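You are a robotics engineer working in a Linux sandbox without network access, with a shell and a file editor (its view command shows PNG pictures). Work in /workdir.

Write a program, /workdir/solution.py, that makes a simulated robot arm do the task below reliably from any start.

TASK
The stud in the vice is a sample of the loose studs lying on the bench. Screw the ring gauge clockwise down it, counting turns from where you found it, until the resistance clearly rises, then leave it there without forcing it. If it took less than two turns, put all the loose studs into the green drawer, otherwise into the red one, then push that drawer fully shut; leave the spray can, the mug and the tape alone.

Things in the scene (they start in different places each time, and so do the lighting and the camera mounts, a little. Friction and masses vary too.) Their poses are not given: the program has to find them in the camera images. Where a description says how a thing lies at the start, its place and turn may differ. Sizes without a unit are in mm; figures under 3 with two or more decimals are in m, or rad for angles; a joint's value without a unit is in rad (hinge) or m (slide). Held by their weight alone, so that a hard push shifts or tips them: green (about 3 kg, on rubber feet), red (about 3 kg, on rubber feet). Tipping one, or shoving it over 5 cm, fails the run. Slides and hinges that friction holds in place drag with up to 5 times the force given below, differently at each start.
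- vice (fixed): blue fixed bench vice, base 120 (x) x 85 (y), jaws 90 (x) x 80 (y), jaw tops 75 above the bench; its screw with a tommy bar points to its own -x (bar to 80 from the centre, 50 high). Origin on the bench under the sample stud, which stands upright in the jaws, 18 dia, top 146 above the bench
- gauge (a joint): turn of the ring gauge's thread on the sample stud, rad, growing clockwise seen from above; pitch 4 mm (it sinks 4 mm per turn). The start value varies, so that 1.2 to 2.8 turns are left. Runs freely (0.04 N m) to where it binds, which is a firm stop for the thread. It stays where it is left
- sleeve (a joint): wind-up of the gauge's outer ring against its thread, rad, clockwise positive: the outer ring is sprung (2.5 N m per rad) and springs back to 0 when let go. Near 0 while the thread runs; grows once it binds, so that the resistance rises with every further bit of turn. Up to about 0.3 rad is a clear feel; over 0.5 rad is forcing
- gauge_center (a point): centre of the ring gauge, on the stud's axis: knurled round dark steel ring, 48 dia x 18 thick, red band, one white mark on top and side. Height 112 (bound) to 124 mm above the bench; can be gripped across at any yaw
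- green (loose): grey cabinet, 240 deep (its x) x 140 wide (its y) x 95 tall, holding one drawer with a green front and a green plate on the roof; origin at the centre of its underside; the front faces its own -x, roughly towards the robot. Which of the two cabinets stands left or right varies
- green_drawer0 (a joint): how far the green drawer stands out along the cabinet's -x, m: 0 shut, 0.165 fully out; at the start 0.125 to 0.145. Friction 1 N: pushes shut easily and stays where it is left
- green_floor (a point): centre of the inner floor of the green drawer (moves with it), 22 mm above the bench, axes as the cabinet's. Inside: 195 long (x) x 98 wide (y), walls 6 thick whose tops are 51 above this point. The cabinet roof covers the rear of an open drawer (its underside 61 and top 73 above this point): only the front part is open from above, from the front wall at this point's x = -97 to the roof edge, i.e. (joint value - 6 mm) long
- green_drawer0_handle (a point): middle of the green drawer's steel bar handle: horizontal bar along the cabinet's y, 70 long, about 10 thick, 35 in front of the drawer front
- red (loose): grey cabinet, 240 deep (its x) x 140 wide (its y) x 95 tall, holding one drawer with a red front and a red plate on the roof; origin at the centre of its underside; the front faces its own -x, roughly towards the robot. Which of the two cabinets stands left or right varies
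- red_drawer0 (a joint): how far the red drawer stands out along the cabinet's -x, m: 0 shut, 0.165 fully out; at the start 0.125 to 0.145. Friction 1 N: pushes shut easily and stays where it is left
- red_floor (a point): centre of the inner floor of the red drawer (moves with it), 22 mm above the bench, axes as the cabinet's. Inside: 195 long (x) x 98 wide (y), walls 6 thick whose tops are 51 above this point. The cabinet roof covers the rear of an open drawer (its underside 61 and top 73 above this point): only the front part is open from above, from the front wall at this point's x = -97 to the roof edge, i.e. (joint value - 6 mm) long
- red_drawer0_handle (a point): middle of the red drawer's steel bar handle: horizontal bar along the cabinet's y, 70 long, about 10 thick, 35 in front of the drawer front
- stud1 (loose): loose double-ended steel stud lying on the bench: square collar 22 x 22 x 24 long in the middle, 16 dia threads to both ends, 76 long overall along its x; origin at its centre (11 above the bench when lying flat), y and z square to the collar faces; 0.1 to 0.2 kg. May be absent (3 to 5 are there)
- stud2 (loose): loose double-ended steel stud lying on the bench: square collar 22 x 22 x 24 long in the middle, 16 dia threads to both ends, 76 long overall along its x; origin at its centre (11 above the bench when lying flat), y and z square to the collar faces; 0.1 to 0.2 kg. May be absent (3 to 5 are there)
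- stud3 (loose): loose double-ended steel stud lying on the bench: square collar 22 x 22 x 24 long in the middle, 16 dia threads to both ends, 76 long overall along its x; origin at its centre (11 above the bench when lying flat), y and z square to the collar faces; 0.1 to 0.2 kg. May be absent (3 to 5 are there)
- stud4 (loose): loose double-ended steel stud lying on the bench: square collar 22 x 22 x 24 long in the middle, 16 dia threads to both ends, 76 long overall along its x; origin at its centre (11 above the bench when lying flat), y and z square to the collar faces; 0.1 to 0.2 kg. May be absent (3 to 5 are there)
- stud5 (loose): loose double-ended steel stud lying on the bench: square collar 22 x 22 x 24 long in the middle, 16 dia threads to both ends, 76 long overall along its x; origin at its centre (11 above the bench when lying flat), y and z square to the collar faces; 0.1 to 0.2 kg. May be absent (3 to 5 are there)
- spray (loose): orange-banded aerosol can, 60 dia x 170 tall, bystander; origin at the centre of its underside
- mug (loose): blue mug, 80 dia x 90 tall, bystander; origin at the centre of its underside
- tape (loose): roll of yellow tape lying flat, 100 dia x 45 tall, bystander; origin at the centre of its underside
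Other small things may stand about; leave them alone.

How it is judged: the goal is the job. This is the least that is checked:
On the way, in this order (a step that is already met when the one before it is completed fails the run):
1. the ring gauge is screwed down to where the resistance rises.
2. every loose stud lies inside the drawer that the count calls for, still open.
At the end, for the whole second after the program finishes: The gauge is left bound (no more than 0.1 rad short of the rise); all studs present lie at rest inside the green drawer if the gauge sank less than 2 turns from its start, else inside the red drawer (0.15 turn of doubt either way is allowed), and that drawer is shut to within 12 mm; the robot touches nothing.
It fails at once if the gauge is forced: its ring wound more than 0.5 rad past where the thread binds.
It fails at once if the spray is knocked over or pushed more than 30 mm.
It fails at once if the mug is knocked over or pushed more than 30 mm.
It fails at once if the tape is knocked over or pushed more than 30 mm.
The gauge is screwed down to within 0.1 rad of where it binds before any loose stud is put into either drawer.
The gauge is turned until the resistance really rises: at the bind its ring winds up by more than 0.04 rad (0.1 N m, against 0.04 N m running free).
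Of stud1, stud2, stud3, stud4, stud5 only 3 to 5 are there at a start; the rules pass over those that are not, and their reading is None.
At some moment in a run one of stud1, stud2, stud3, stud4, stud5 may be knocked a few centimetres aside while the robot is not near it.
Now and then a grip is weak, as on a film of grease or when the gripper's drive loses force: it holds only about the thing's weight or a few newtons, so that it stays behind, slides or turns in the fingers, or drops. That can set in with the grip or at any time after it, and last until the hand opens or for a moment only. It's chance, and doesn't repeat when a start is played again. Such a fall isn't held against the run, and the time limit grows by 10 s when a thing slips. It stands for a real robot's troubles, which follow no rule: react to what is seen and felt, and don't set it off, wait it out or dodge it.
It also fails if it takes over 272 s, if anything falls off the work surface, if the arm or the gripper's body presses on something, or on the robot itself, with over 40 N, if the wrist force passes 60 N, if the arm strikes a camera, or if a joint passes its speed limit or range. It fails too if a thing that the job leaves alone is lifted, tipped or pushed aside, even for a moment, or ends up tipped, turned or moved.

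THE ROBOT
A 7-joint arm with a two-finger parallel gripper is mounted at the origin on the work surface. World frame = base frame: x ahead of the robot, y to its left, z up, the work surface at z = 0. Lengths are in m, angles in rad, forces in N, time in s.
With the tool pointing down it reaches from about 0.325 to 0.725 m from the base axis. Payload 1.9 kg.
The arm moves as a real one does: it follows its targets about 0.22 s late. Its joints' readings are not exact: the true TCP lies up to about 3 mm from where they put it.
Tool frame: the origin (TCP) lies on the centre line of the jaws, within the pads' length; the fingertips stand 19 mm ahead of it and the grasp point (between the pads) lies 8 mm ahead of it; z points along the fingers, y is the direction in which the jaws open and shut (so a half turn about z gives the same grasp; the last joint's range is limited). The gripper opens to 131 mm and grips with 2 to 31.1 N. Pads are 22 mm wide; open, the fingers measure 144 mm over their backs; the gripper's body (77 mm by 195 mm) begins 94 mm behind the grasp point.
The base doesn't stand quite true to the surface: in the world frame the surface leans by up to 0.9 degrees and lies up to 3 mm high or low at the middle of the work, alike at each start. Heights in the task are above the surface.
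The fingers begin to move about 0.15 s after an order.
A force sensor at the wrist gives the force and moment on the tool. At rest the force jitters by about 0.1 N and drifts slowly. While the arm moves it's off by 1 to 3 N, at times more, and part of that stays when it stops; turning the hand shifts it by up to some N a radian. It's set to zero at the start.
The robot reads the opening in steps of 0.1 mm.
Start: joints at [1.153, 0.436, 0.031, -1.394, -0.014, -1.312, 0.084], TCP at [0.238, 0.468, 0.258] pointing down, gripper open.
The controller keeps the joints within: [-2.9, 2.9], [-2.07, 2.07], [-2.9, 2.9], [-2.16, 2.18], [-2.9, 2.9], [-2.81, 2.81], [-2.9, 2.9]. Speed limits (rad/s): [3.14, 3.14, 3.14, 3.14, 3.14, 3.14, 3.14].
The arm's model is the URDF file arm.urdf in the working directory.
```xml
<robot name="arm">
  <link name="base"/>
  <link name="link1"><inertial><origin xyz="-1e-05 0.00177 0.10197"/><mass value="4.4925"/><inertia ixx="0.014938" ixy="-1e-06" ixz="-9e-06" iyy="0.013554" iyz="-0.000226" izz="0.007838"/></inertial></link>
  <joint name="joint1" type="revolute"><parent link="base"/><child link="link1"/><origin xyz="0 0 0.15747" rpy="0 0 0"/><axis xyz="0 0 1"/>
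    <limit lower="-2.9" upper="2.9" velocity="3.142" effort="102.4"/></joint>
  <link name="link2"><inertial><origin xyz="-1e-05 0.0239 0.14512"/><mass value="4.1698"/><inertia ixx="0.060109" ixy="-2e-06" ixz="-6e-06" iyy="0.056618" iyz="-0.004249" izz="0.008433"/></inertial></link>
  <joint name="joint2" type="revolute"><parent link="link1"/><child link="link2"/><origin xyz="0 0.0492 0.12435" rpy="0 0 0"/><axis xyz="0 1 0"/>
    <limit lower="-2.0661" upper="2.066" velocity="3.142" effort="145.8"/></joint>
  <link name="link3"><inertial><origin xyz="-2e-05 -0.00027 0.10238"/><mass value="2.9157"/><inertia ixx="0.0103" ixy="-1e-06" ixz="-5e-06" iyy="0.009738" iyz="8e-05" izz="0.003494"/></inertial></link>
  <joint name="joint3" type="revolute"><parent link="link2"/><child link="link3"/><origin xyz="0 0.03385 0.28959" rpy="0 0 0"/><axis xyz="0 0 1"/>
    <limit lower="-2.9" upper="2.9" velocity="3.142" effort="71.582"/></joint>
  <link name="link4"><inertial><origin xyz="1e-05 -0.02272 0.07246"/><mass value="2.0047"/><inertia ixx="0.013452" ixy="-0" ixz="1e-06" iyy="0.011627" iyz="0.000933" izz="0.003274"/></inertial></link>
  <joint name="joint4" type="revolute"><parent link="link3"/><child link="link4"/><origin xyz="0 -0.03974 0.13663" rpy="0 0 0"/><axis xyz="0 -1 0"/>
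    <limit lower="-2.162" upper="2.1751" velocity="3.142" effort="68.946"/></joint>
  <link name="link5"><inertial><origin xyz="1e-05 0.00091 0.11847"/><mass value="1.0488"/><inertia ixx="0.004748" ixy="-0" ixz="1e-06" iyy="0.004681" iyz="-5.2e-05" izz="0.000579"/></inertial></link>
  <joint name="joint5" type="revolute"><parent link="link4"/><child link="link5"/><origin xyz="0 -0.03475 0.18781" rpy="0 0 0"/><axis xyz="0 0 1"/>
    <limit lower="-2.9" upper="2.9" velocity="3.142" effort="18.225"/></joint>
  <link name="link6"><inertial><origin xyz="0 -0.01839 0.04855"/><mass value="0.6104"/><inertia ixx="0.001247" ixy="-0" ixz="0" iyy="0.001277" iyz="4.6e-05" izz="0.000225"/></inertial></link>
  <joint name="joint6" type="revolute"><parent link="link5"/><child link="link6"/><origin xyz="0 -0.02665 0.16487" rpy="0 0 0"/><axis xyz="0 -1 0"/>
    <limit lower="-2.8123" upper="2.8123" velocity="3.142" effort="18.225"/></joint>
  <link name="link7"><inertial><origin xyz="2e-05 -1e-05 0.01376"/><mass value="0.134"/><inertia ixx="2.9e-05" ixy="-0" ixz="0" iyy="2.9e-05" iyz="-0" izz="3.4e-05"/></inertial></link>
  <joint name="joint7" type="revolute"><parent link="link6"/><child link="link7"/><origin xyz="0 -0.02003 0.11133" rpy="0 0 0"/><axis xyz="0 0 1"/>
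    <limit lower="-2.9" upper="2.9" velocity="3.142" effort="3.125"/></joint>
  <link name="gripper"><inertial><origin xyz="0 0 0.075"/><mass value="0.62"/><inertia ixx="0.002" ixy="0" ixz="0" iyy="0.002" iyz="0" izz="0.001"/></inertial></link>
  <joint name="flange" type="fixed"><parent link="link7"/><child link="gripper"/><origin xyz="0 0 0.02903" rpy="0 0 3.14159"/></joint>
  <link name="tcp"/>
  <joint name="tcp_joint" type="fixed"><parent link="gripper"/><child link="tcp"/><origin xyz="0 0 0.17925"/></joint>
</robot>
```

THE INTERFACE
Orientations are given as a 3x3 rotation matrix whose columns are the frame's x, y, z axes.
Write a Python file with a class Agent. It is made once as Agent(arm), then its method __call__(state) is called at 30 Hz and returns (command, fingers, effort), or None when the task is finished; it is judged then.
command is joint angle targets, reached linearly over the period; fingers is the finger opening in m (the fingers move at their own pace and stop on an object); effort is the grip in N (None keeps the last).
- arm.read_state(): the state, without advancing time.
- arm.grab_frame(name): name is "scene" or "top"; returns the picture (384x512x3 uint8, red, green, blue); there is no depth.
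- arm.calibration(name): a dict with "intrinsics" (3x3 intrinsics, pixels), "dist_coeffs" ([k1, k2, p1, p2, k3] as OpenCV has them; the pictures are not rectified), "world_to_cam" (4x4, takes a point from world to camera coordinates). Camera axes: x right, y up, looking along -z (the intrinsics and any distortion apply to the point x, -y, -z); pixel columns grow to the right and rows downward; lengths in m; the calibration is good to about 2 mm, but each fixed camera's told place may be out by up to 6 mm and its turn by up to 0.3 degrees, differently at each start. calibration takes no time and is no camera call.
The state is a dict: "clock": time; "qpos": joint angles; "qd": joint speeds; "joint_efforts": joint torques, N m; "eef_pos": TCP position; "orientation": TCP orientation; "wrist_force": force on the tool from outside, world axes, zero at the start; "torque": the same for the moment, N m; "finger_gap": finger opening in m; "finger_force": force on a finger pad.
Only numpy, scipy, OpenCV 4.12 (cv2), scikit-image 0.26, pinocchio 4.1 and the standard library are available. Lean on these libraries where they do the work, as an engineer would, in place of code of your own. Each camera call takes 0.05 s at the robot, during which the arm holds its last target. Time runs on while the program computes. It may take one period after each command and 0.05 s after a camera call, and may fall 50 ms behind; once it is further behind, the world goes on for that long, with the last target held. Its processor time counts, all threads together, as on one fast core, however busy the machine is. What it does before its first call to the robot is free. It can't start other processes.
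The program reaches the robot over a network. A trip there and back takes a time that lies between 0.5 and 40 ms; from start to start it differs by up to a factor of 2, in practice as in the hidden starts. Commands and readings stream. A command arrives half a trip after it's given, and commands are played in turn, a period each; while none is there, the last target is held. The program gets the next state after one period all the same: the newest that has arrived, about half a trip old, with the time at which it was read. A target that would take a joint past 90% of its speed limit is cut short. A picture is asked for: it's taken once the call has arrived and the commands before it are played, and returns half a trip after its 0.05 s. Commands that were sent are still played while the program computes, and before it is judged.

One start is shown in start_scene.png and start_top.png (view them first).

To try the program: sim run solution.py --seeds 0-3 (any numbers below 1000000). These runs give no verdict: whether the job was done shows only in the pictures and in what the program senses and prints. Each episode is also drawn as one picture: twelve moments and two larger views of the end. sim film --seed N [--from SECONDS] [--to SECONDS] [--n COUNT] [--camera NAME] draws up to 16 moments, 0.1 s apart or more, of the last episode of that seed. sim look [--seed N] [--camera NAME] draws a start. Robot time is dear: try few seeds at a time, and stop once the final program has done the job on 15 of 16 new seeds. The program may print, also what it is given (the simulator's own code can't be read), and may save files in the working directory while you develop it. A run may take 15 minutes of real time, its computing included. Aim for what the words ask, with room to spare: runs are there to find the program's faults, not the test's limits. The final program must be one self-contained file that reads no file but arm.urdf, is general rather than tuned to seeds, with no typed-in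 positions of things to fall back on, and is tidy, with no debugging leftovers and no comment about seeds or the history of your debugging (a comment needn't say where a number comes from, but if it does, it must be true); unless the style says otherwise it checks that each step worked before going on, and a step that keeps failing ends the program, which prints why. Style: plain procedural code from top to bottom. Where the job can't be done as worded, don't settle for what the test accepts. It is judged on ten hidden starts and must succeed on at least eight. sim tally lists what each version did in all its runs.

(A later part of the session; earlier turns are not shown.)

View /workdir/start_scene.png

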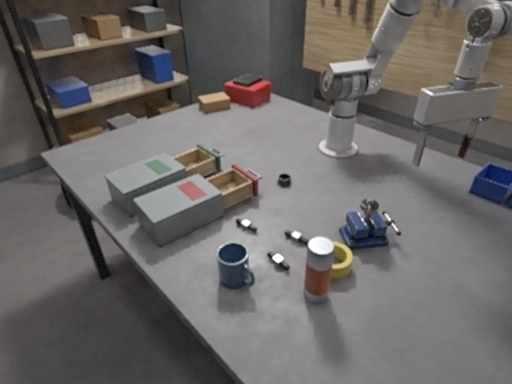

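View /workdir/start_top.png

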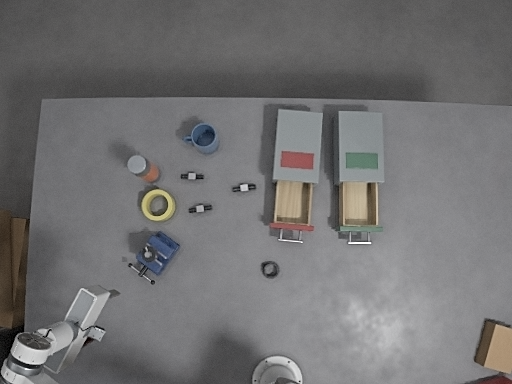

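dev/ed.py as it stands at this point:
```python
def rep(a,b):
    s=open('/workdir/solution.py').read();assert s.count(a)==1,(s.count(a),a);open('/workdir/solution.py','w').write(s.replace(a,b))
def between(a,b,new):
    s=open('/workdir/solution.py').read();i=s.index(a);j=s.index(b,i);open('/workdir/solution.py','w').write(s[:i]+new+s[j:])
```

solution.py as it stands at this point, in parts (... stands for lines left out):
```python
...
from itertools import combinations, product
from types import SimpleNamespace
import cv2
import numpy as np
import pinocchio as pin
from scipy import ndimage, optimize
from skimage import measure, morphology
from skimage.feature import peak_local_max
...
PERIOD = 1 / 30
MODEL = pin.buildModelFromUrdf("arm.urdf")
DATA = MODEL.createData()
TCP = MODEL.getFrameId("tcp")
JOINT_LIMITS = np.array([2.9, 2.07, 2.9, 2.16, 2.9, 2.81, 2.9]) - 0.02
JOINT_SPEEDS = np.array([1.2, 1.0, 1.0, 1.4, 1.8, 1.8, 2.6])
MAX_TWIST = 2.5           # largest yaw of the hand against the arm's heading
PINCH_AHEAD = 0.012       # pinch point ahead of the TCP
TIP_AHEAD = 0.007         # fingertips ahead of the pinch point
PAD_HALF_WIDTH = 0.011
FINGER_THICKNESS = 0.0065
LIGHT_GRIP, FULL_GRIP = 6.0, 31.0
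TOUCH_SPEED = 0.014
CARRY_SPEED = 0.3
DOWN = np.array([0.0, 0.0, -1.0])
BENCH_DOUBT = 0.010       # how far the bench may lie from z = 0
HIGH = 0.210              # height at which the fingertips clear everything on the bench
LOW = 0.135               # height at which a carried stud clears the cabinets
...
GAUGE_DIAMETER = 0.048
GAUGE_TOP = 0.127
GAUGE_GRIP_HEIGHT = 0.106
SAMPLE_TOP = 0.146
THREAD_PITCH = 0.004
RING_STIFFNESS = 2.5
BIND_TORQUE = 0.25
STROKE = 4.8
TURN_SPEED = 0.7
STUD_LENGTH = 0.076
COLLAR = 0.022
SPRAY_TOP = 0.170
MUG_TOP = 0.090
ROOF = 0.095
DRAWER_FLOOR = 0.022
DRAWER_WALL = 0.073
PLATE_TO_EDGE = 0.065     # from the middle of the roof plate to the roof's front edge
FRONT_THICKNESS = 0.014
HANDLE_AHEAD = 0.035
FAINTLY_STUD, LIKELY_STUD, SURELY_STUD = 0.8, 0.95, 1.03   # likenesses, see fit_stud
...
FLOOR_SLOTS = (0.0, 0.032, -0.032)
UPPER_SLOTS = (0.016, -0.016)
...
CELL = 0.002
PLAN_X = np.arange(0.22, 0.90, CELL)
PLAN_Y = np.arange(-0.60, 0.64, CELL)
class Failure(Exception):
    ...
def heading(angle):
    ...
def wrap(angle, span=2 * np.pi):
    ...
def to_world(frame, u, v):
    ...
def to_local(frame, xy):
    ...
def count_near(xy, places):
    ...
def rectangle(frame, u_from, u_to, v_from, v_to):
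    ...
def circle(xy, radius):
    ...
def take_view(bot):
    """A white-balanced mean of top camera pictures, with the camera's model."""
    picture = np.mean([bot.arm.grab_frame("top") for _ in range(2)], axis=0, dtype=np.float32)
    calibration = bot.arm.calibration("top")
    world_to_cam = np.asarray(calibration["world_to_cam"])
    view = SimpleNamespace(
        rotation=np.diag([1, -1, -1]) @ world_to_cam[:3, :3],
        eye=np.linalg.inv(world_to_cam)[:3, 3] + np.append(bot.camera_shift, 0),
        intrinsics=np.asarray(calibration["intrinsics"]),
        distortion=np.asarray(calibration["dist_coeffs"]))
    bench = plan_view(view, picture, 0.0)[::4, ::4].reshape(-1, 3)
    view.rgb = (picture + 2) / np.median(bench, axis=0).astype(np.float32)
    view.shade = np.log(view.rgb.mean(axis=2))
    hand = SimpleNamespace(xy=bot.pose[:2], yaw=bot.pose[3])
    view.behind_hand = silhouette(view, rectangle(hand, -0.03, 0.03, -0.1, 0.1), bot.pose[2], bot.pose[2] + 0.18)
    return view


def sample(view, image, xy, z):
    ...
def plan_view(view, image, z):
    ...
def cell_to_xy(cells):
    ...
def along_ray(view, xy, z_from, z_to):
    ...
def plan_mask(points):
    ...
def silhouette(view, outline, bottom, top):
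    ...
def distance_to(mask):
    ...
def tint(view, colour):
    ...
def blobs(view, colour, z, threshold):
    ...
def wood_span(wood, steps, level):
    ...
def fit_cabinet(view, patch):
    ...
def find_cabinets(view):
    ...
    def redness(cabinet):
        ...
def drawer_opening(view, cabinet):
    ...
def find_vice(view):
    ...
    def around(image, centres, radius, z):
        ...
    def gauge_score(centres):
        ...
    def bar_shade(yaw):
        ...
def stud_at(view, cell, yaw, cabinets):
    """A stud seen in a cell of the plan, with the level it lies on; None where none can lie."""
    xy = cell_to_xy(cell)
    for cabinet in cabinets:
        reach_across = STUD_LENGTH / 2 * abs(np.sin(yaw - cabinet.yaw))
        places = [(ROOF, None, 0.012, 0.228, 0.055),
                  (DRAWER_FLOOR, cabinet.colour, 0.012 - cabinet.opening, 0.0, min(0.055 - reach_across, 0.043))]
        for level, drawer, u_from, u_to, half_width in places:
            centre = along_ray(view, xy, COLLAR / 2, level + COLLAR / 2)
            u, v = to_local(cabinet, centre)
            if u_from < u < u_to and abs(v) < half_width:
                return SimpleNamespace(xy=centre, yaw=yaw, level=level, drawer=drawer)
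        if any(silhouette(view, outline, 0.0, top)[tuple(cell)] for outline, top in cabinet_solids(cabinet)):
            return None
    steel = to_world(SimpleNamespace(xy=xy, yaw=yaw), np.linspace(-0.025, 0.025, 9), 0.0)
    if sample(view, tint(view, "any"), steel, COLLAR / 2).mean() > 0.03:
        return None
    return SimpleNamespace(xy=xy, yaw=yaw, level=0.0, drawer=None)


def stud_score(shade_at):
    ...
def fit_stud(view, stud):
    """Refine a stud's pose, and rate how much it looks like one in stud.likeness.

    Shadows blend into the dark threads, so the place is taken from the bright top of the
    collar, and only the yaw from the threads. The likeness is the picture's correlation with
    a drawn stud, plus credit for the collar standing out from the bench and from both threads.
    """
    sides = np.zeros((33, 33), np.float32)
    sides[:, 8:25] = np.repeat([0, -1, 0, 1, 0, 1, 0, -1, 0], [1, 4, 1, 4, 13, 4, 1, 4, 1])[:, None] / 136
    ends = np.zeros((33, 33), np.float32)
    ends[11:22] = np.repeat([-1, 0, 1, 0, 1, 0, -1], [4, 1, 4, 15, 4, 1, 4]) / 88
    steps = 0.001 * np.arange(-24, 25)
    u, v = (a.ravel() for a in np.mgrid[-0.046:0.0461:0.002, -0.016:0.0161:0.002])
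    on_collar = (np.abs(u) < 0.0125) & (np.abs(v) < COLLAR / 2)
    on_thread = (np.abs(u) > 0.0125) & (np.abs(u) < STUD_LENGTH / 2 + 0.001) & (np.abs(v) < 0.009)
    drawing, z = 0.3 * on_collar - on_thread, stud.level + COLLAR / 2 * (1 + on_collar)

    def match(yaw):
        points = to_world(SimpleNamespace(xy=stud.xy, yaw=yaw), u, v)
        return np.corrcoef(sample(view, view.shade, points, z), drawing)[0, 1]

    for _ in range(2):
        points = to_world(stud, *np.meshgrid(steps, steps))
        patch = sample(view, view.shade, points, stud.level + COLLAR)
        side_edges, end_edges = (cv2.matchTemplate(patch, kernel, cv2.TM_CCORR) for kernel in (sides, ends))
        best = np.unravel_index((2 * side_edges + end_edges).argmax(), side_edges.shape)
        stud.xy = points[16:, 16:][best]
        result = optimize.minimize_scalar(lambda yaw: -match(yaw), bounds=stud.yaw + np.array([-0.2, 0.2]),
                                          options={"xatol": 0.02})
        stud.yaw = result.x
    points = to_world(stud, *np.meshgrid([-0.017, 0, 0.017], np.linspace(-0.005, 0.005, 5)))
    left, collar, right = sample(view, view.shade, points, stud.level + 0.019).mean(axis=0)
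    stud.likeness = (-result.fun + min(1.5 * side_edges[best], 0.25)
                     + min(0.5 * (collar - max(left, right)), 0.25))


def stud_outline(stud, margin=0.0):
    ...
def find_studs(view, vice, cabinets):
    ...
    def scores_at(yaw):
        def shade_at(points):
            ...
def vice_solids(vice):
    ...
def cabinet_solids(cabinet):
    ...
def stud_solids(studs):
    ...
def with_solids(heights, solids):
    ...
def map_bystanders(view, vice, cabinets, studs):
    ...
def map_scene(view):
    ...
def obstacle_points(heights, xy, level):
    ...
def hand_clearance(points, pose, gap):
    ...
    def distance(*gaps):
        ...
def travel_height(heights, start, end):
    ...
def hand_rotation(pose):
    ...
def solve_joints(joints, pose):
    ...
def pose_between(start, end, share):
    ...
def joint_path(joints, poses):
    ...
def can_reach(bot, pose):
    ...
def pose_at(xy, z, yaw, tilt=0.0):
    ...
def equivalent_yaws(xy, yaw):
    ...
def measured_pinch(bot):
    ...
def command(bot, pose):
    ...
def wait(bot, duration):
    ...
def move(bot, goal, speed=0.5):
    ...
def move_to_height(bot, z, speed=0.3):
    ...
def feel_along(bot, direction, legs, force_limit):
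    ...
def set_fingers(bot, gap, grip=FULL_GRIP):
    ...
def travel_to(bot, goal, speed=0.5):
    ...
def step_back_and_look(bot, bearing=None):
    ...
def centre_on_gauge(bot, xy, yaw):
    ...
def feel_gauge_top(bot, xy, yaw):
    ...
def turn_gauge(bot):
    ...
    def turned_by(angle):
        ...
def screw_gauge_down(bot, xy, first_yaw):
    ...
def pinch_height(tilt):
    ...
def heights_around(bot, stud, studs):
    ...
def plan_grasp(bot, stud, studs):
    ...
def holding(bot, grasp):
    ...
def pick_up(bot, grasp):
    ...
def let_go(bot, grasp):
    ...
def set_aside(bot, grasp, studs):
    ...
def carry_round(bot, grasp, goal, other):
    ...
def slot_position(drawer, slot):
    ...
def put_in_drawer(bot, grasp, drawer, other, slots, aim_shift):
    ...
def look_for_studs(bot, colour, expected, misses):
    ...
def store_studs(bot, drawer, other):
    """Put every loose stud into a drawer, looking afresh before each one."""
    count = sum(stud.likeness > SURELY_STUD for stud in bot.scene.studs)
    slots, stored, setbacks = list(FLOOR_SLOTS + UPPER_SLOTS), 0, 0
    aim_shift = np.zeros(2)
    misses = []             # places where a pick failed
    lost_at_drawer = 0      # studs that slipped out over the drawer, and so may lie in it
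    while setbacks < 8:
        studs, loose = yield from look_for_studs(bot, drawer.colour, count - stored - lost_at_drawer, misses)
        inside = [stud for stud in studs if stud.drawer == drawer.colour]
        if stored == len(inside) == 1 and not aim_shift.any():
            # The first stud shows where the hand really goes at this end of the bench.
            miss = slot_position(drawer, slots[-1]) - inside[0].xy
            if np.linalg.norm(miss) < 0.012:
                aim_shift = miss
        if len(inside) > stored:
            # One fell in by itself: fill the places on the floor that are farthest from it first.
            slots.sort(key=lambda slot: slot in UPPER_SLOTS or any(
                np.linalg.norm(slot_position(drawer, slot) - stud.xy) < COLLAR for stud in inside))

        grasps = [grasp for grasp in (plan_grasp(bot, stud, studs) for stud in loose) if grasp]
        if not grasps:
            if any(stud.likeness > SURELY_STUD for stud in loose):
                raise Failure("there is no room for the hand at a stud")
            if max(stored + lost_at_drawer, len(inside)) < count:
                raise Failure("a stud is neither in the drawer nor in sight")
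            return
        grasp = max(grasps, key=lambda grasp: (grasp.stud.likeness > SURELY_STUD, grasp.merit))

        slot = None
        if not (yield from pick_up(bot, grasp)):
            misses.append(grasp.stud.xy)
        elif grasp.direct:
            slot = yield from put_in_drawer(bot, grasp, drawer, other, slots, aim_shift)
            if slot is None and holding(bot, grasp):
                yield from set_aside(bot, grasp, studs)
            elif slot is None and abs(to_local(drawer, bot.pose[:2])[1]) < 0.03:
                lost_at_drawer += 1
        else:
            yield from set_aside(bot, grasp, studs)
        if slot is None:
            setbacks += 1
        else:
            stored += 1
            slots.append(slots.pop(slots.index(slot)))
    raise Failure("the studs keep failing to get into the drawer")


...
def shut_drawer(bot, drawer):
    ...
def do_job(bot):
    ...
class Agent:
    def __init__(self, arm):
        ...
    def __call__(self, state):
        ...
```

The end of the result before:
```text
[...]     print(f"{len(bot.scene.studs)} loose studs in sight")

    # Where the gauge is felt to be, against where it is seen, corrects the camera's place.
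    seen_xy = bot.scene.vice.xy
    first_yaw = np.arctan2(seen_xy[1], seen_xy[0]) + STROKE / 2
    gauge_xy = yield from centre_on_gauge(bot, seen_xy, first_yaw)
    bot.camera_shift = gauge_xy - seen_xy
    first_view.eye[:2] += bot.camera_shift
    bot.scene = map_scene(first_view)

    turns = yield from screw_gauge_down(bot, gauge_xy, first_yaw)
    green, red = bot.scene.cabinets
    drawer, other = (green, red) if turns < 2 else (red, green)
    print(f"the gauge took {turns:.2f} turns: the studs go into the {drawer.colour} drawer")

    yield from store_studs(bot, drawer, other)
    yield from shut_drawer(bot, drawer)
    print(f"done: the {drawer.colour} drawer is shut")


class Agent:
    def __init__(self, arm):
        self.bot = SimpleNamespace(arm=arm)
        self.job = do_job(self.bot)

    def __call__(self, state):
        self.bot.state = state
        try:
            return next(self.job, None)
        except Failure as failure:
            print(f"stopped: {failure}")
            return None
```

```bash
cd /workdir/dev; python3 - <<'E'
from ed import *
rep("fill the places on the floor that are farthest from it first.","use the places on the floor that are still free first.")
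rep('''    view.behind_hand = silhouette(view, rectangle(hand, -0.03, 0.03, -0.1, 0.1), bot.pose[2], bot.pose[2] + 0.18)
''','''    view.behind_hand = silhouette(view, rectangle(hand, -0.03, 0.03, -0.1, 0.1),
                                  bot.pose[2], bot.pose[2] + 0.18)
''')
rep('''        reach_across = STUD_LENGTH / 2 * abs(np.sin(yaw - cabinet.yaw))
''','''        play_in_drawer = min(0.055 - STUD_LENGTH / 2 * abs(np.sin(yaw - cabinet.yaw)), 0.043)
''')
rep("0.0, min(0.055 - reach_across, 0.043))]","0.0, play_in_drawer)]")
rep('''    sides = np.zeros((33, 33), np.float32)
''','''    # Kernels in 1 mm steps: bands just inside the collar's edges, less bands just outside them.
    sides = np.zeros((33, 33), np.float32)
''')
rep('''        studs, loose = yield from look_for_studs(bot, drawer.colour, count - stored - lost_at_drawer, misses)
''','''        outside = count - stored - lost_at_drawer
        studs, loose = yield from look_for_studs(bot, drawer.colour, outside, misses)
''')
E
cp run.py inject2.py; cat >> inject2.py <<'E'
state={'picks':0,'puts':0,'shut':False}
_reach=S.can_reach;_plan=S.plan_grasp;_pick=S.pick_up;_put=S.put_in_drawer;_shut=S.shut_drawer
def plan(bot,stud,studs):
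    k=state['picks']
    def ok(b,p):
        ends=abs(S.wrap(p[3]-stud.yaw,np.pi))>.7
        return (k>1 or (k==0 and abs(p[4])>.5 and not ends) or (k==1 and abs(p[4])>.2 and ends)) and _reach(b,p)
    S.can_reach=ok;r=_plan(bot,stud,studs);S.can_reach=_reach;return r
def pick(*a):
    state['picks']+=1;return (yield from _pick(*a))
def put(bot,g,d,o,sl,sh):
    state['puts']+=1
    if state['puts']==1:
        print('INJECT wrong drawer');yield from _put(bot,g,o,d,[.005],sh);yield from S.move_to_height(bot,.135);yield from S.set_fingers(bot,0);return None
    if state['puts']==2:
        c=max((d,o),key=lambda c:c.xy[1]);print('INJECT roof');yield from S.travel_to(bot,S.pose_at(S.to_world(c,.03,0),.135,bot.pose[3]));yield from S.wait(bot,.4);yield from S.set_fingers(bot,.04);return None
    return (yield from _put(bot,g,d,o,sl,sh))
def shut(bot,d):
    S.can_reach=lambda b,p:p[4]<-.2 and _reach(b,p);yield from _shut(bot,d)
S.plan_grasp=plan;S.pick_up=pick;S.put_in_drawer=put;S.shut_drawer=shut
E
cd ..; sim run dev/inject2.py --seeds 12-13
```

```text
seed 12: ran (199.28 s, 2.57 s of it while the program computed)
  peaks (forces smoothed over 0.04 s; joint_speed as a share of its limit): {'wrist_N': 11.71, 'joint_speed': 0.82}
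  printed:
    /workdir/data/r_223702858400.pkl
    4 loose studs in sight
      [11.3] centre_on_gauge shift [-3.0, -1.8]
      [16.0] feel_gauge_top 140.4
    the resistance rose by 0.33 N m
      [61.7] feel_gauge_top 130.9
    the hand made 2.40 turns and the gauge sank by 2.38 turns
    the gauge took 2.40 turns: the studs go into the red drawer
      [63.9] look_for_studs loose 4 in []
      [70.6] pick_up True [0.608, 0.152, 0.012, -0.956, -0.524] gap 41 clr 28 like 1.35
      [78.3] look_for_studs loose 4 in []
      [84.0] pick_up True [0.429, 0.129, 0.01, 1.437, -0.262] gap 96 clr 25 like 1.26
      [90.8] look_for_studs loose 4 in []
      [96.9] pick_up True [0.607, 0.152, 0.007, 1.795, 0.0] gap 41 clr 38 like 1.37
    INJECT wrong drawer
      [105.1] put_in_drawer 0.005 z=-6.7 shift [0.0, 0.0] open 134.0
      [108.0] look_for_studs loose 4 in [[-63.5, 2.9]]
      [113.9] pick_up True [0.451, 0.166, 0.007, -1.253, 0.0] gap 41 clr 16 like 1.35
    INJECT roof
      [117.9] look_for_studs loose 4 in [[-63.5, 2.9]]
      [123.6] pick_up True [0.616, -0.154, 0.102, -1.262, 0.0] gap 41 clr 1095 like 1.26
      [129.0] put_in_drawer 0.0 z=-4.4 shift [0.0, 0.0] open 135.5
      [131.1] look_for_studs loose 3 in [[-67.1, -1.1], [-63.5, 2.9]]
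      [137.3] pick_up True [0.616, -0.011, 0.007, -0.282, 0.0] gap 41 clr 8 like 1.19
      [142.8] put_in_drawer 0.032 z=-4.2 shift [2.3, 1.1] open 135.5
      [145.1] look_for_studs loose 2 in [[-67.1, -1.1], [-33.7, -0.2], [-63.5, 2.9]]
      [150.8] pick_up True [0.416, 0.254, 0.007, 1.739, 0.0] gap 96 clr 17 like 1.24
      [157.1] look_for_studs loose 2 in [[-67.1, -1.1], [-33.7, -0.2], [-63.5, 2.9]]
      [163.7] pick_up True [0.475, -0.353, 0.029, -1.6, 0.0] gap 41 clr 30 like 1.03
      [169.5] put_in_drawer -0.032 z=-4.4 shift [2.3, 1.1] open 135.5
      [171.5] look_for_studs loose 1 in [[-96.6, -1.9], [-33.7, -0.2], [-64.2, -1.1]]
      [177.1] pick_up True [0.404, 0.217, 0.007, -0.299, 0.0] gap 41 clr 17 like 1.29
      [183.2] put_in_drawer 0.016 z=18.3 shift [2.3, 1.1] open 135.0
      [185.4] look_for_studs loose 0 in [[-96.6, -1.9], [-63.8, -0.6], [-32.7, -0.2]]
      [195.1] feel_along push True [521.9, -155.8]
    done: the red drawer is shut
seed 13: ran (182.17 s, 3.08 s of it while the program computed)
  peaks (forces smoothed over 0.04 s; joint_speed as a share of its limit): {'wrist_N': 12.24, 'joint_speed': 0.82}
  printed:
    /workdir/data/r_223702858756.pkl
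    4 loose studs in sight
      [11.4] centre_on_gauge shift [-6.3, -2.8]
      [16.3] feel_gauge_top 139.1
    the resistance rose by 0.34 N m
      [56.5] feel_gauge_top 130.7
    the hand made 2.11 turns and the gauge sank by 2.11 turns
    the gauge took 2.11 turns: the studs go into the red drawer
      [59.0] look_for_studs loose 4 in []
      [65.8] pick_up True [0.547, 0.16, 0.012, -1.141, 0.524] gap 41 clr 20 like 1.31
      [72.8] look_for_studs loose 4 in []
      [78.7] pick_up True [0.548, 0.159, 0.01, 1.031, 0.262] gap 96 clr 61 like 1.32
      [85.7] look_for_studs loose 4 in []
      [91.7] pick_up True [0.551, 0.161, 0.007, -1.272, 0.0] gap 41 clr 63 like 1.35
    INJECT wrong drawer
      [99.5] put_in_drawer 0.005 z=-6.2 shift [0.0, 0.0] open 143.5
      [102.3] look_for_studs loose 4 in [[-65.4, -1.0]]
      [109.0] pick_up True [0.66, 0.055, 0.007, -1.307, 0.0] gap 41 clr 32 like 1.31
    INJECT roof
      [112.7] look_for_studs loose 4 in [[-66.4, -1.1]]
      [118.9] pick_up True [0.477, -0.328, 0.029, -1.664, 0.0] gap 41 clr 30 like 1.30
      [124.6] put_in_drawer 0.0 z=-3.9 shift [0.0, 0.0] open 135.5
      [126.8] look_for_studs loose 3 in [[-65.7, 1.5]]
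      [132.5] pick_up True [0.622, -0.125, 0.102, -1.245, 0.0] gap 41 clr 1095 like 1.28
      [137.6] put_in_drawer 0.032 z=-4.1 shift [1.0, -1.4] open 135.5
      [139.9] look_for_studs loose 2 in [[-33.4, -1.9], [-67.6, 1.6]]
      [145.7] pick_up True [0.339, 0.356, 0.007, -0.259, 0.0] gap 41 clr 81 like 1.23
      [153.2] put_in_drawer -0.032 z=-3.8 shift [1.0, -1.4] open 135.5
      [155.2] look_for_studs loose 1 in [[-96.5, -4.2], [-33.3, -0.9], [-64.6, 1.4]]
      [161.2] pick_up True [0.563, -0.008, 0.007, 0.05, 0.0] gap 41 clr 8 like 1.28
      [166.1] put_in_drawer 0.016 z=18.2 shift [1.0, -1.4] open 135.0
      [168.3] look_for_studs loose 0 in [[-96.5, -4.2], [-65.6, 2.5], [-46.4, -11.3]]
      [178.0] feel_along push True [531.7, -130.2]
    done: the red drawer is shut
seed 12 drawn, picture: /workdir/pics/film_30_12.png
seed 13 drawn, picture: /workdir/pics/film_30_13.png
2 run
```

```bash
cd /workdir; python3 -m pyflakes solution.py 2>/dev/null; md5sum solution.py; sim run solution.py --seeds 1000-1003; sim run solution.py --seeds 1004-1007
```

```text
2920f9f84d364984bc41a2a76d80b50f  solution.py
seed 1000: ran (127.03 s, 1.4 s of it while the program computed)
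  peaks (forces smoothed over 0.04 s; joint_speed as a share of its limit): {'wrist_N': 12.75, 'joint_speed': 0.82}
  printed:
    4 loose studs in sight
    the resistance rose by 0.30 N m
    the hand made 1.23 turns and the gauge sank by 1.22 turns
    the gauge took 1.23 turns: the studs go into the green drawer
    done: the green drawer is shut
seed 1001: ran (148.43 s, 1.77 s of it while the program computed)
  peaks (forces smoothed over 0.04 s; joint_speed as a share of its limit): {'wrist_N': 12.6, 'joint_speed': 0.82}
  printed:
    5 loose studs in sight
    the resistance rose by 0.32 N m
    the hand made 2.41 turns and the gauge sank by 2.39 turns
    the gauge took 2.41 turns: the studs go into the red drawer
    done: the red drawer is shut
seed 1002: ran (129.17 s, 1.89 s of it while the program computed)
  peaks (forces smoothed over 0.04 s; joint_speed as a share of its limit): {'wrist_N': 13.51, 'joint_speed': 0.82}
  printed:
    5 loose studs in sight
    the resistance rose by 0.33 N m
    the hand made 1.23 turns and the gauge sank by 1.21 turns
    the gauge took 1.23 turns: the studs go into the green drawer
    done: the green drawer is shut
seed 1003: ran (124.17 s, 1.68 s of it while the program computed)
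  peaks (forces smoothed over 0.04 s; joint_speed as a share of its limit): {'wrist_N': 12.28, 'joint_speed': 0.82}
  printed:
    3 loose studs in sight
    the resistance rose by 0.30 N m
    the hand made 1.43 turns and the gauge sank by 1.42 turns
    the gauge took 1.43 turns: the studs go into the green drawer
    done: the green drawer is shut
seed 1000 drawn, picture: /workdir/pics/film_34_1000.png
seed 1001 drawn, picture: /workdir/pics/film_34_1001.png
seed 1002 drawn, picture: /workdir/pics/film_34_1002.png
seed 1003 drawn, picture: /workdir/pics/film_34_1003.png
4 run
seed 1004: ran (136.89 s, 1.62 s of it while the program computed)
  peaks (forces smoothed over 0.04 s; joint_speed as a share of its limit): {'wrist_N': 14.38, 'joint_speed': 0.82}
  printed:
    4 loose studs in sight
    the resistance rose by 0.33 N m
    the hand made 2.03 turns and the gauge sank by 2.01 turns
    the gauge took 2.03 turns: the studs go into the red drawer
    done: the red drawer is shut
seed 1005: ran (139.97 s, 1.74 s of it while the program computed)
  peaks (forces smoothed over 0.04 s; joint_speed as a share of its limit): {'wrist_N': 13.56, 'joint_speed': 0.82}
  printed:
    4 loose studs in sight
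    the resistance rose by 0.29 N m
    the hand made 2.02 turns and the gauge sank by 2.01 turns
    the gauge took 2.02 turns: the studs go into the red drawer
    done: the red drawer is shut
seed 1006: ran (111.16 s, 1.21 s of it while the program computed)
  peaks (forces smoothed over 0.04 s; joint_speed as a share of its limit): {'wrist_N': 14.05, 'joint_speed': 0.82}
  printed:
    3 loose studs in sight
    the resistance rose by 0.32 N m
    the hand made 2.07 turns and the gauge sank by 2.06 turns
    the gauge took 2.07 turns: the studs go into the red drawer
    done: the red drawer is shut
seed 1007: ran (126.42 s, 1.66 s of it while the program computed)
  peaks (forces smoothed over 0.04 s; joint_speed as a share of its limit): {'wrist_N': 13.21, 'joint_speed': 0.82}
  printed:
    4 loose studs in sight
    the resistance rose by 0.33 N m
    the hand made 1.92 turns and the gauge sank by 1.91 turns
    the gauge took 1.92 turns: the studs go into the green drawer
    done: the green drawer is shut
seed 1004 drawn, picture: /workdir/pics/film_38_1004.png
seed 1005 drawn, picture: /workdir/pics/film_38_1005.png
seed 1006 drawn, picture: /workdir/pics/film_38_1006.png
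seed 1007 drawn, picture: /workdir/pics/film_38_1007.png
4 run
```

```bash
cd /workdir; cat > dev/ends.py <<'E'
import sys,glob,cv2,numpy as np
out=[]
for s in sys.argv[1:]:
    f=cv2.imread(sorted(glob.glob(f'pics/film_*_{s}.png'))[-1])
    import subprocess,os
    p=subprocess.run(['sim','look','--seed',s,'--camera','top'],capture_output=True,text=True).stdout.split()[-1]
    a=cv2.resize(cv2.imread(p),(600,450),interpolation=cv2.INTER_CUBIC)[100:390,100:550];os.remove(p)
    b=f[-450:,:600][100:390,100:550];a=a.copy();cv2.putText(a,s,(5,20),0,.7,(0,255,255),2);out.append(np.hstack([a,b]))
cv2.imwrite('pics/a.png',np.vstack([np.hstack(out[i:i+2]) for i in range(0,len(out),2)]))
E
python3 dev/ends.py $(seq 1000 1007)
```

View /workdir/pics/a.png

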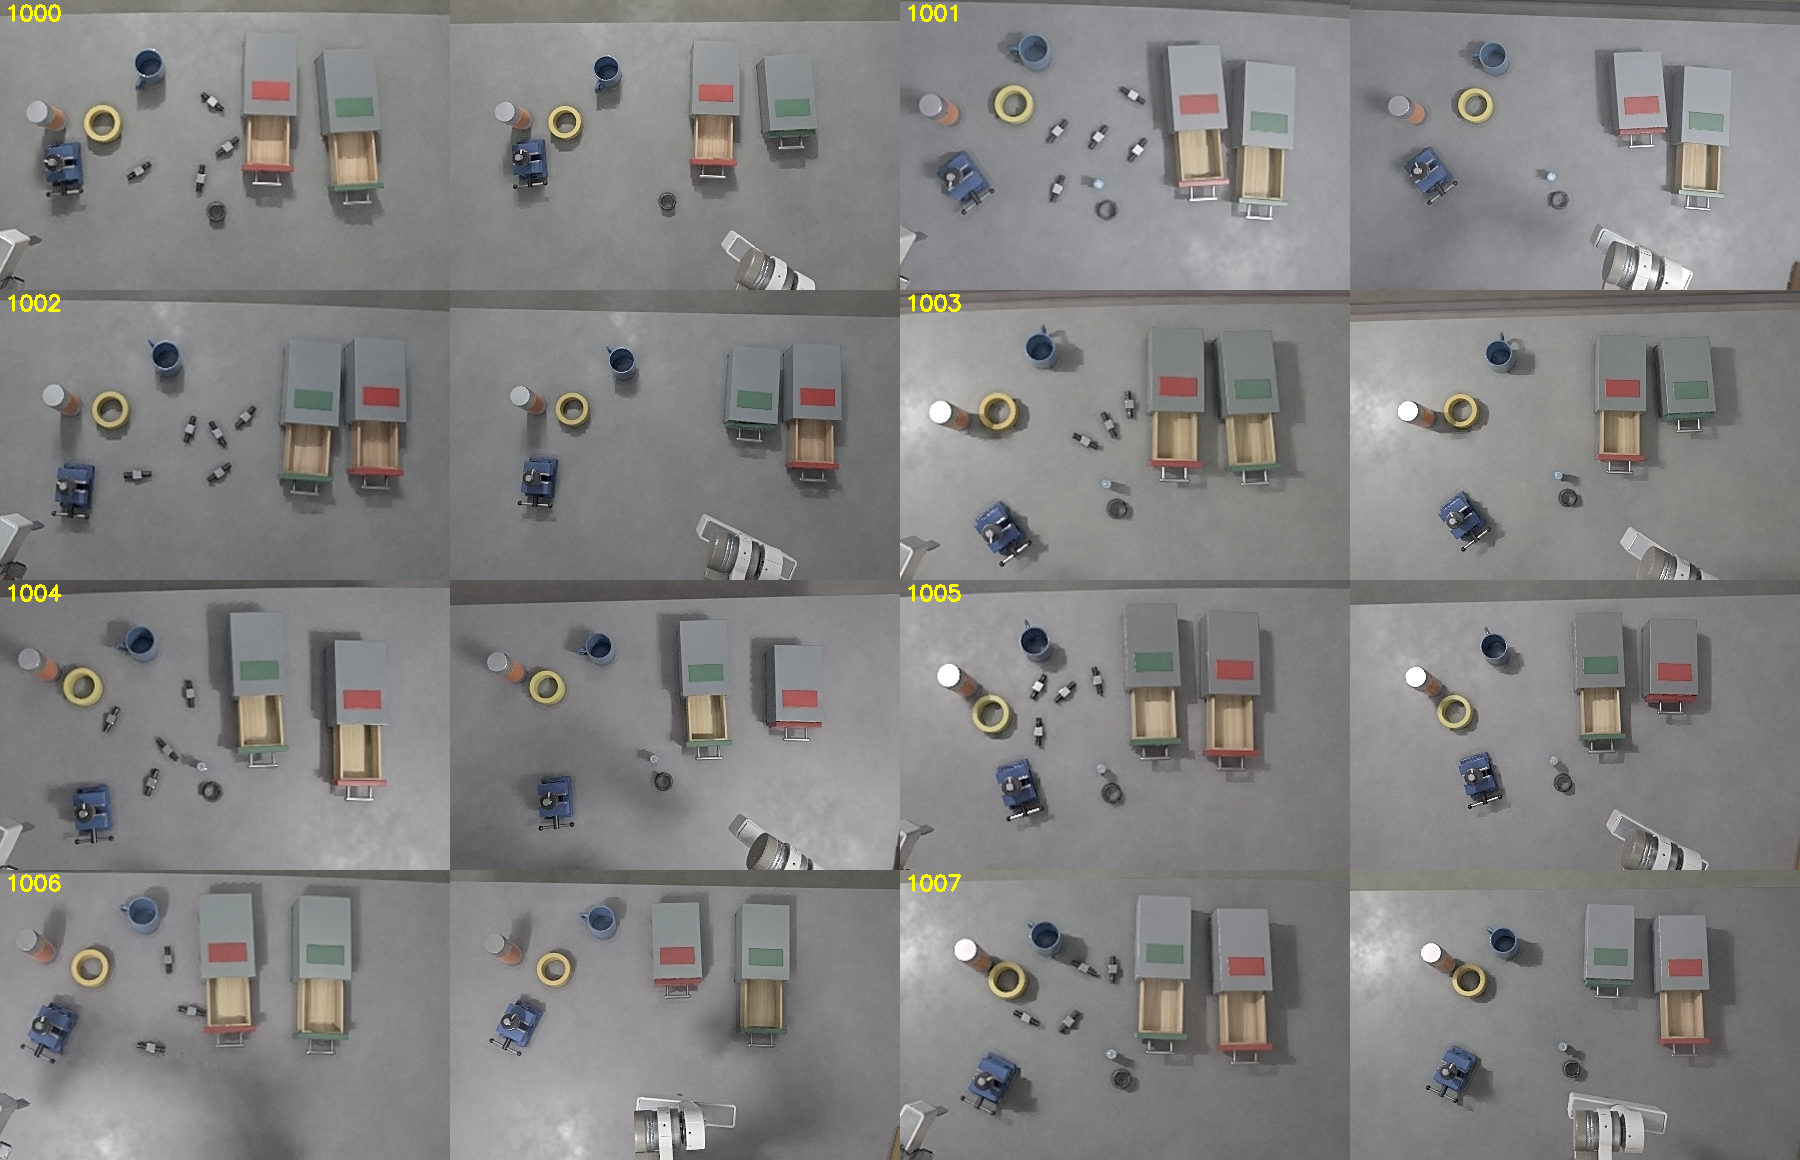

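```bash
cd /workdir; sim run solution.py --seeds 1008-1011; sim run solution.py --seeds 1012-1015; python3 dev/ends.py $(seq 1008 1015)
```

View /workdir/pics/a.png

```text
seed 1008: ran (132.97 s, 1.57 s of it while the program computed)
  peaks (forces smoothed over 0.04 s; joint_speed as a share of its limit): {'wrist_N': 12.99, 'joint_speed': 0.82}
  printed:
    5 loose studs in sight
    the resistance rose by 0.30 N m
    the hand made 1.46 turns and the gauge sank by 1.45 turns
    the gauge took 1.46 turns: the studs go into the green drawer
    done: the green drawer is shut
seed 1009: ran (159.76 s, 1.88 s of it while the program computed)
  peaks (forces smoothed over 0.04 s; joint_speed as a share of its limit): {'wrist_N': 13.53, 'joint_speed': 0.82}
  printed:
    5 loose studs in sight
    the resistance rose by 0.29 N m
    the hand made 2.38 turns and the gauge sank by 2.36 turns
    the gauge took 2.38 turns: the studs go into the red drawer
    done: the red drawer is shut
seed 1010: ran (127.41 s, 1.99 s of it while the program computed)
  peaks (forces smoothed over 0.04 s; joint_speed as a share of its limit): {'wrist_N': 13.48, 'joint_speed': 0.82}
  printed:
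    5 loose studs in sight
    the resistance rose by 0.34 N m
    the hand made 1.22 turns and the gauge sank by 1.22 turns
    the gauge took 1.22 turns: the studs go into the green drawer
    done: the green drawer is shut
seed 1011: ran (111.46 s, 1.49 s of it while the program computed)
  peaks (forces smoothed over 0.04 s; joint_speed as a share of its limit): {'wrist_N': 14.29, 'joint_speed': 0.82}
  printed:
    3 loose studs in sight
    the resistance rose by 0.30 N m
    the hand made 1.74 turns and the gauge sank by 1.73 turns
    the gauge took 1.74 turns: the studs go into the green drawer
    done: the green drawer is shut
seed 1008 drawn, picture: /workdir/pics/film_42_1008.png
seed 1009 drawn, picture: /workdir/pics/film_42_1009.png
seed 1010 drawn, picture: /workdir/pics/film_42_1010.png
seed 1011 drawn, picture: /workdir/pics/film_42_1011.png
4 run
seed 1012: ran (137.02 s, 1.88 s of it while the program computed)
  peaks (forces smoothed over 0.04 s; joint_speed as a share of its limit): {'wrist_N': 15.15, 'joint_speed': 0.82}
  printed:
    5 loose studs in sight
    the resistance rose by 0.29 N m
    the hand made 1.78 turns and the gauge sank by 1.77 turns
    the gauge took 1.78 turns: the studs go into the green drawer
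    done: the green drawer is shut
seed 1013: ran (151.62 s, 1.98 s of it while the program computed)
  peaks (forces smoothed over 0.04 s; joint_speed as a share of its limit): {'wrist_N': 12.09, 'joint_speed': 0.82}
  printed:
    5 loose studs in sight
    the resistance rose by 0.31 N m
    the hand made 1.62 turns and the gauge sank by 1.60 turns
    the gauge took 1.62 turns: the studs go into the green drawer
    done: the green drawer is shut
seed 1014: ran (127.19 s, 1.67 s of it while the program computed)
  peaks (forces smoothed over 0.04 s; joint_speed as a share of its limit): {'wrist_N': 13.3, 'joint_speed': 0.82}
  printed:
    4 loose studs in sight
    the resistance rose by 0.33 N m
    the hand made 1.97 turns and the gauge sank by 1.96 turns
    the gauge took 1.97 turns: the studs go into the green drawer
    done: the green drawer is shut
seed 1015: ran (133.88 s, 1.82 s of it while the program computed)
  peaks (forces smoothed over 0.04 s; joint_speed as a share of its limit): {'wrist_N': 11.62, 'joint_speed': 0.82}
  printed:
    3 loose studs in sight
    the resistance rose by 0.30 N m
    the hand made 1.66 turns and the gauge sank by 1.65 turns
    the gauge took 1.66 turns: the studs go into the green drawer
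    done: the green drawer is shut
seed 1012 drawn, picture: /workdir/pics/film_46_1012.png
seed 1013 drawn, picture: /workdir/pics/film_46_1013.png
seed 1014 drawn, picture: /workdir/pics/film_46_1014.png
seed 1015 drawn, picture: /workdir/pics/film_46_1015.png
4 run
```

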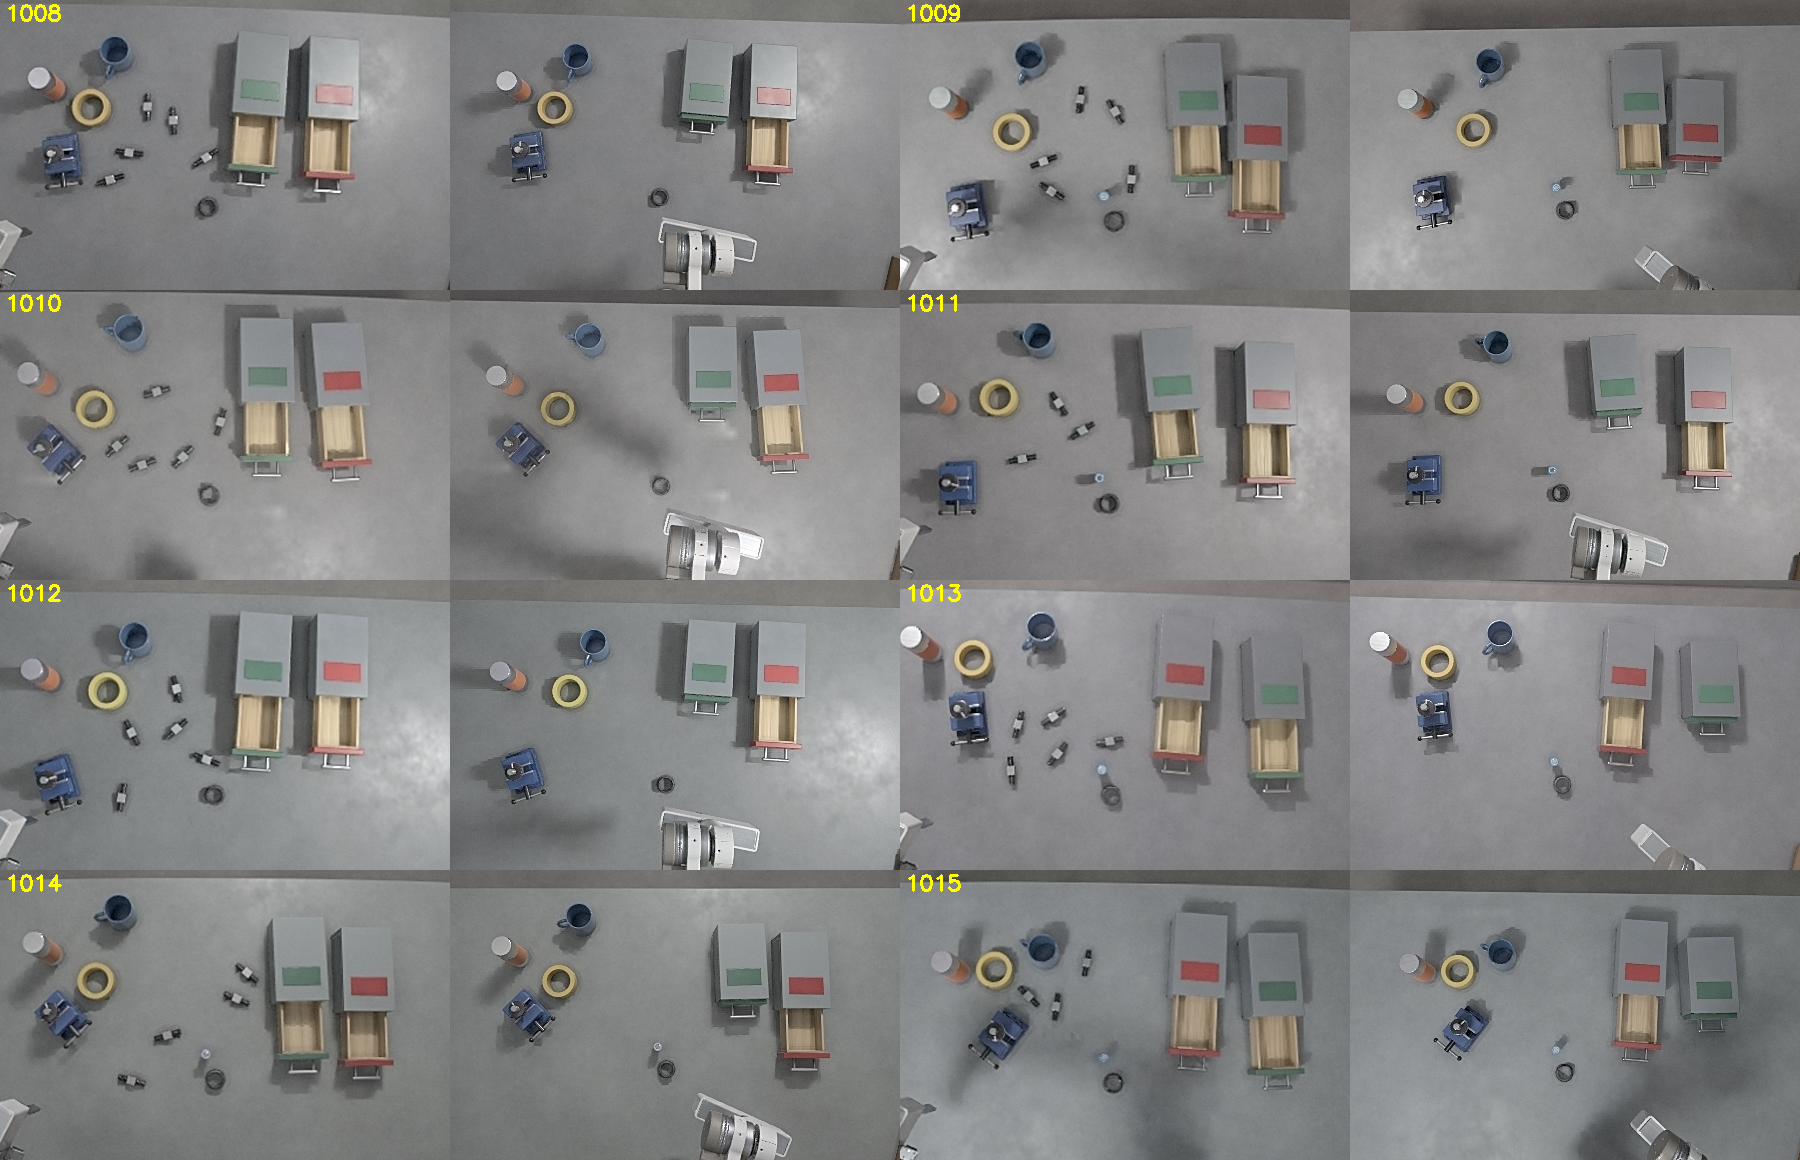

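```bash
cd /workdir; python3 - <<'E'
import glob,pickle,numpy as np
for f in sorted(glob.glob('data/r_*.pkl')):
    L=pickle.load(open(f,'rb'))[0];T=np.array([l['torque'][2] for l in L]);g=np.array([l['finger_gap'] for l in L]);ff=np.array([l['finger_force'] for l in L])
    i=np.where((abs(g-.048)<.001)&(ff>20))[0];i=i[T[i].argmax()];j=i+np.argmax(ff[i:]<20);z=T[j+8:j+12].mean()
    print('peak %.2f  just before release %.2f'%(T[i]-z,T[j-3:j].mean()-z),end=' | ')
E
echo; sim tally; md5sum solution.py; grep -n "print(\|seed\|open(" solution.py; rm -rf __pycache__
```

```text
peak 0.40  just before release 0.14 | peak 0.37  just before release 0.13 | peak 0.39  just before release 0.14 | peak 0.41  just before release 0.16 | peak 0.42  just before release 0.16 | peak 0.38  just before release 0.12 | peak 0.48  just before release 0.20 | peak 0.48  just before release 0.20 | peak 0.45  just before release 0.18 | peak 0.43  just before release 0.19 | peak 0.45  just before release 0.19 | peak 0.45  just before release 0.19 | peak 0.46  just before release 0.21 | peak 0.48  just before release 0.20 | 
version 1, dev/cap.py: 14 runs, on seeds 0-11; peak wrist force 0 N, highest fall 0 mm, largest shift of a thing to be left alone 0 mm
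version 2, dev/exp1.py: 1 runs, on seeds 2; peak wrist force 43 N, highest fall 0 mm, largest shift of a thing to be left alone 0 mm
version 3, dev/exp1.py: 1 runs, on seeds 2; peak wrist force 16 N, highest fall 0 mm, largest shift of a thing to be left alone 0 mm
version 4, dev/run.py: 1 runs, on seeds 3; peak wrist force 13 N, highest fall 0 mm, largest shift of a thing to be left alone 0 mm
version 5, dev/run.py: 7 runs, on seeds 0-2,4-7; peak wrist force 15 N, highest fall 0 mm, largest shift of a thing to be left alone 0 mm
version 6, dev/inject.py: 4 runs, on seeds 8-11; peak wrist force 15 N, highest fall 100 mm, largest shift of a thing to be left alone 0 mm
version 7, dev/inject2.py: 2 runs, on seeds 12-13; peak wrist force 12 N, highest fall 18 mm, largest shift of a thing to be left alone 0 mm
version 8, solution.py as it stands: 16 runs, on seeds 1000-1015; peak wrist force 15 N, highest fall 0 mm, largest shift of a thing to be left alone 0 mm
2920f9f84d364984bc41a2a76d80b50f  solution.py
754:        print(f"the resistance rose by {rise:.2f} N m")
781:    print(f"the hand made {counted:.2f} turns and the gauge sank by {sunk:.2f} turns")
832:        print("the fingers came down on something")
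838:        print(f"the fingers closed to {gap * 1000:.0f} mm, which is not a good grip")
843:        print("the stud slipped out as it was lifted")
914:        print("the stud met something on its way into the drawer")
918:    print("the stud slipped out on the way")
1035:    print(f"{len(bot.scene.studs)} loose studs in sight")
1048:    print(f"the gauge took {turns:.2f} turns: the studs go into the {drawer.colour} drawer")
1052:    print(f"done: the {drawer.colour} drawer is shut")
1065:            print(f"stopped: {failure}")
```

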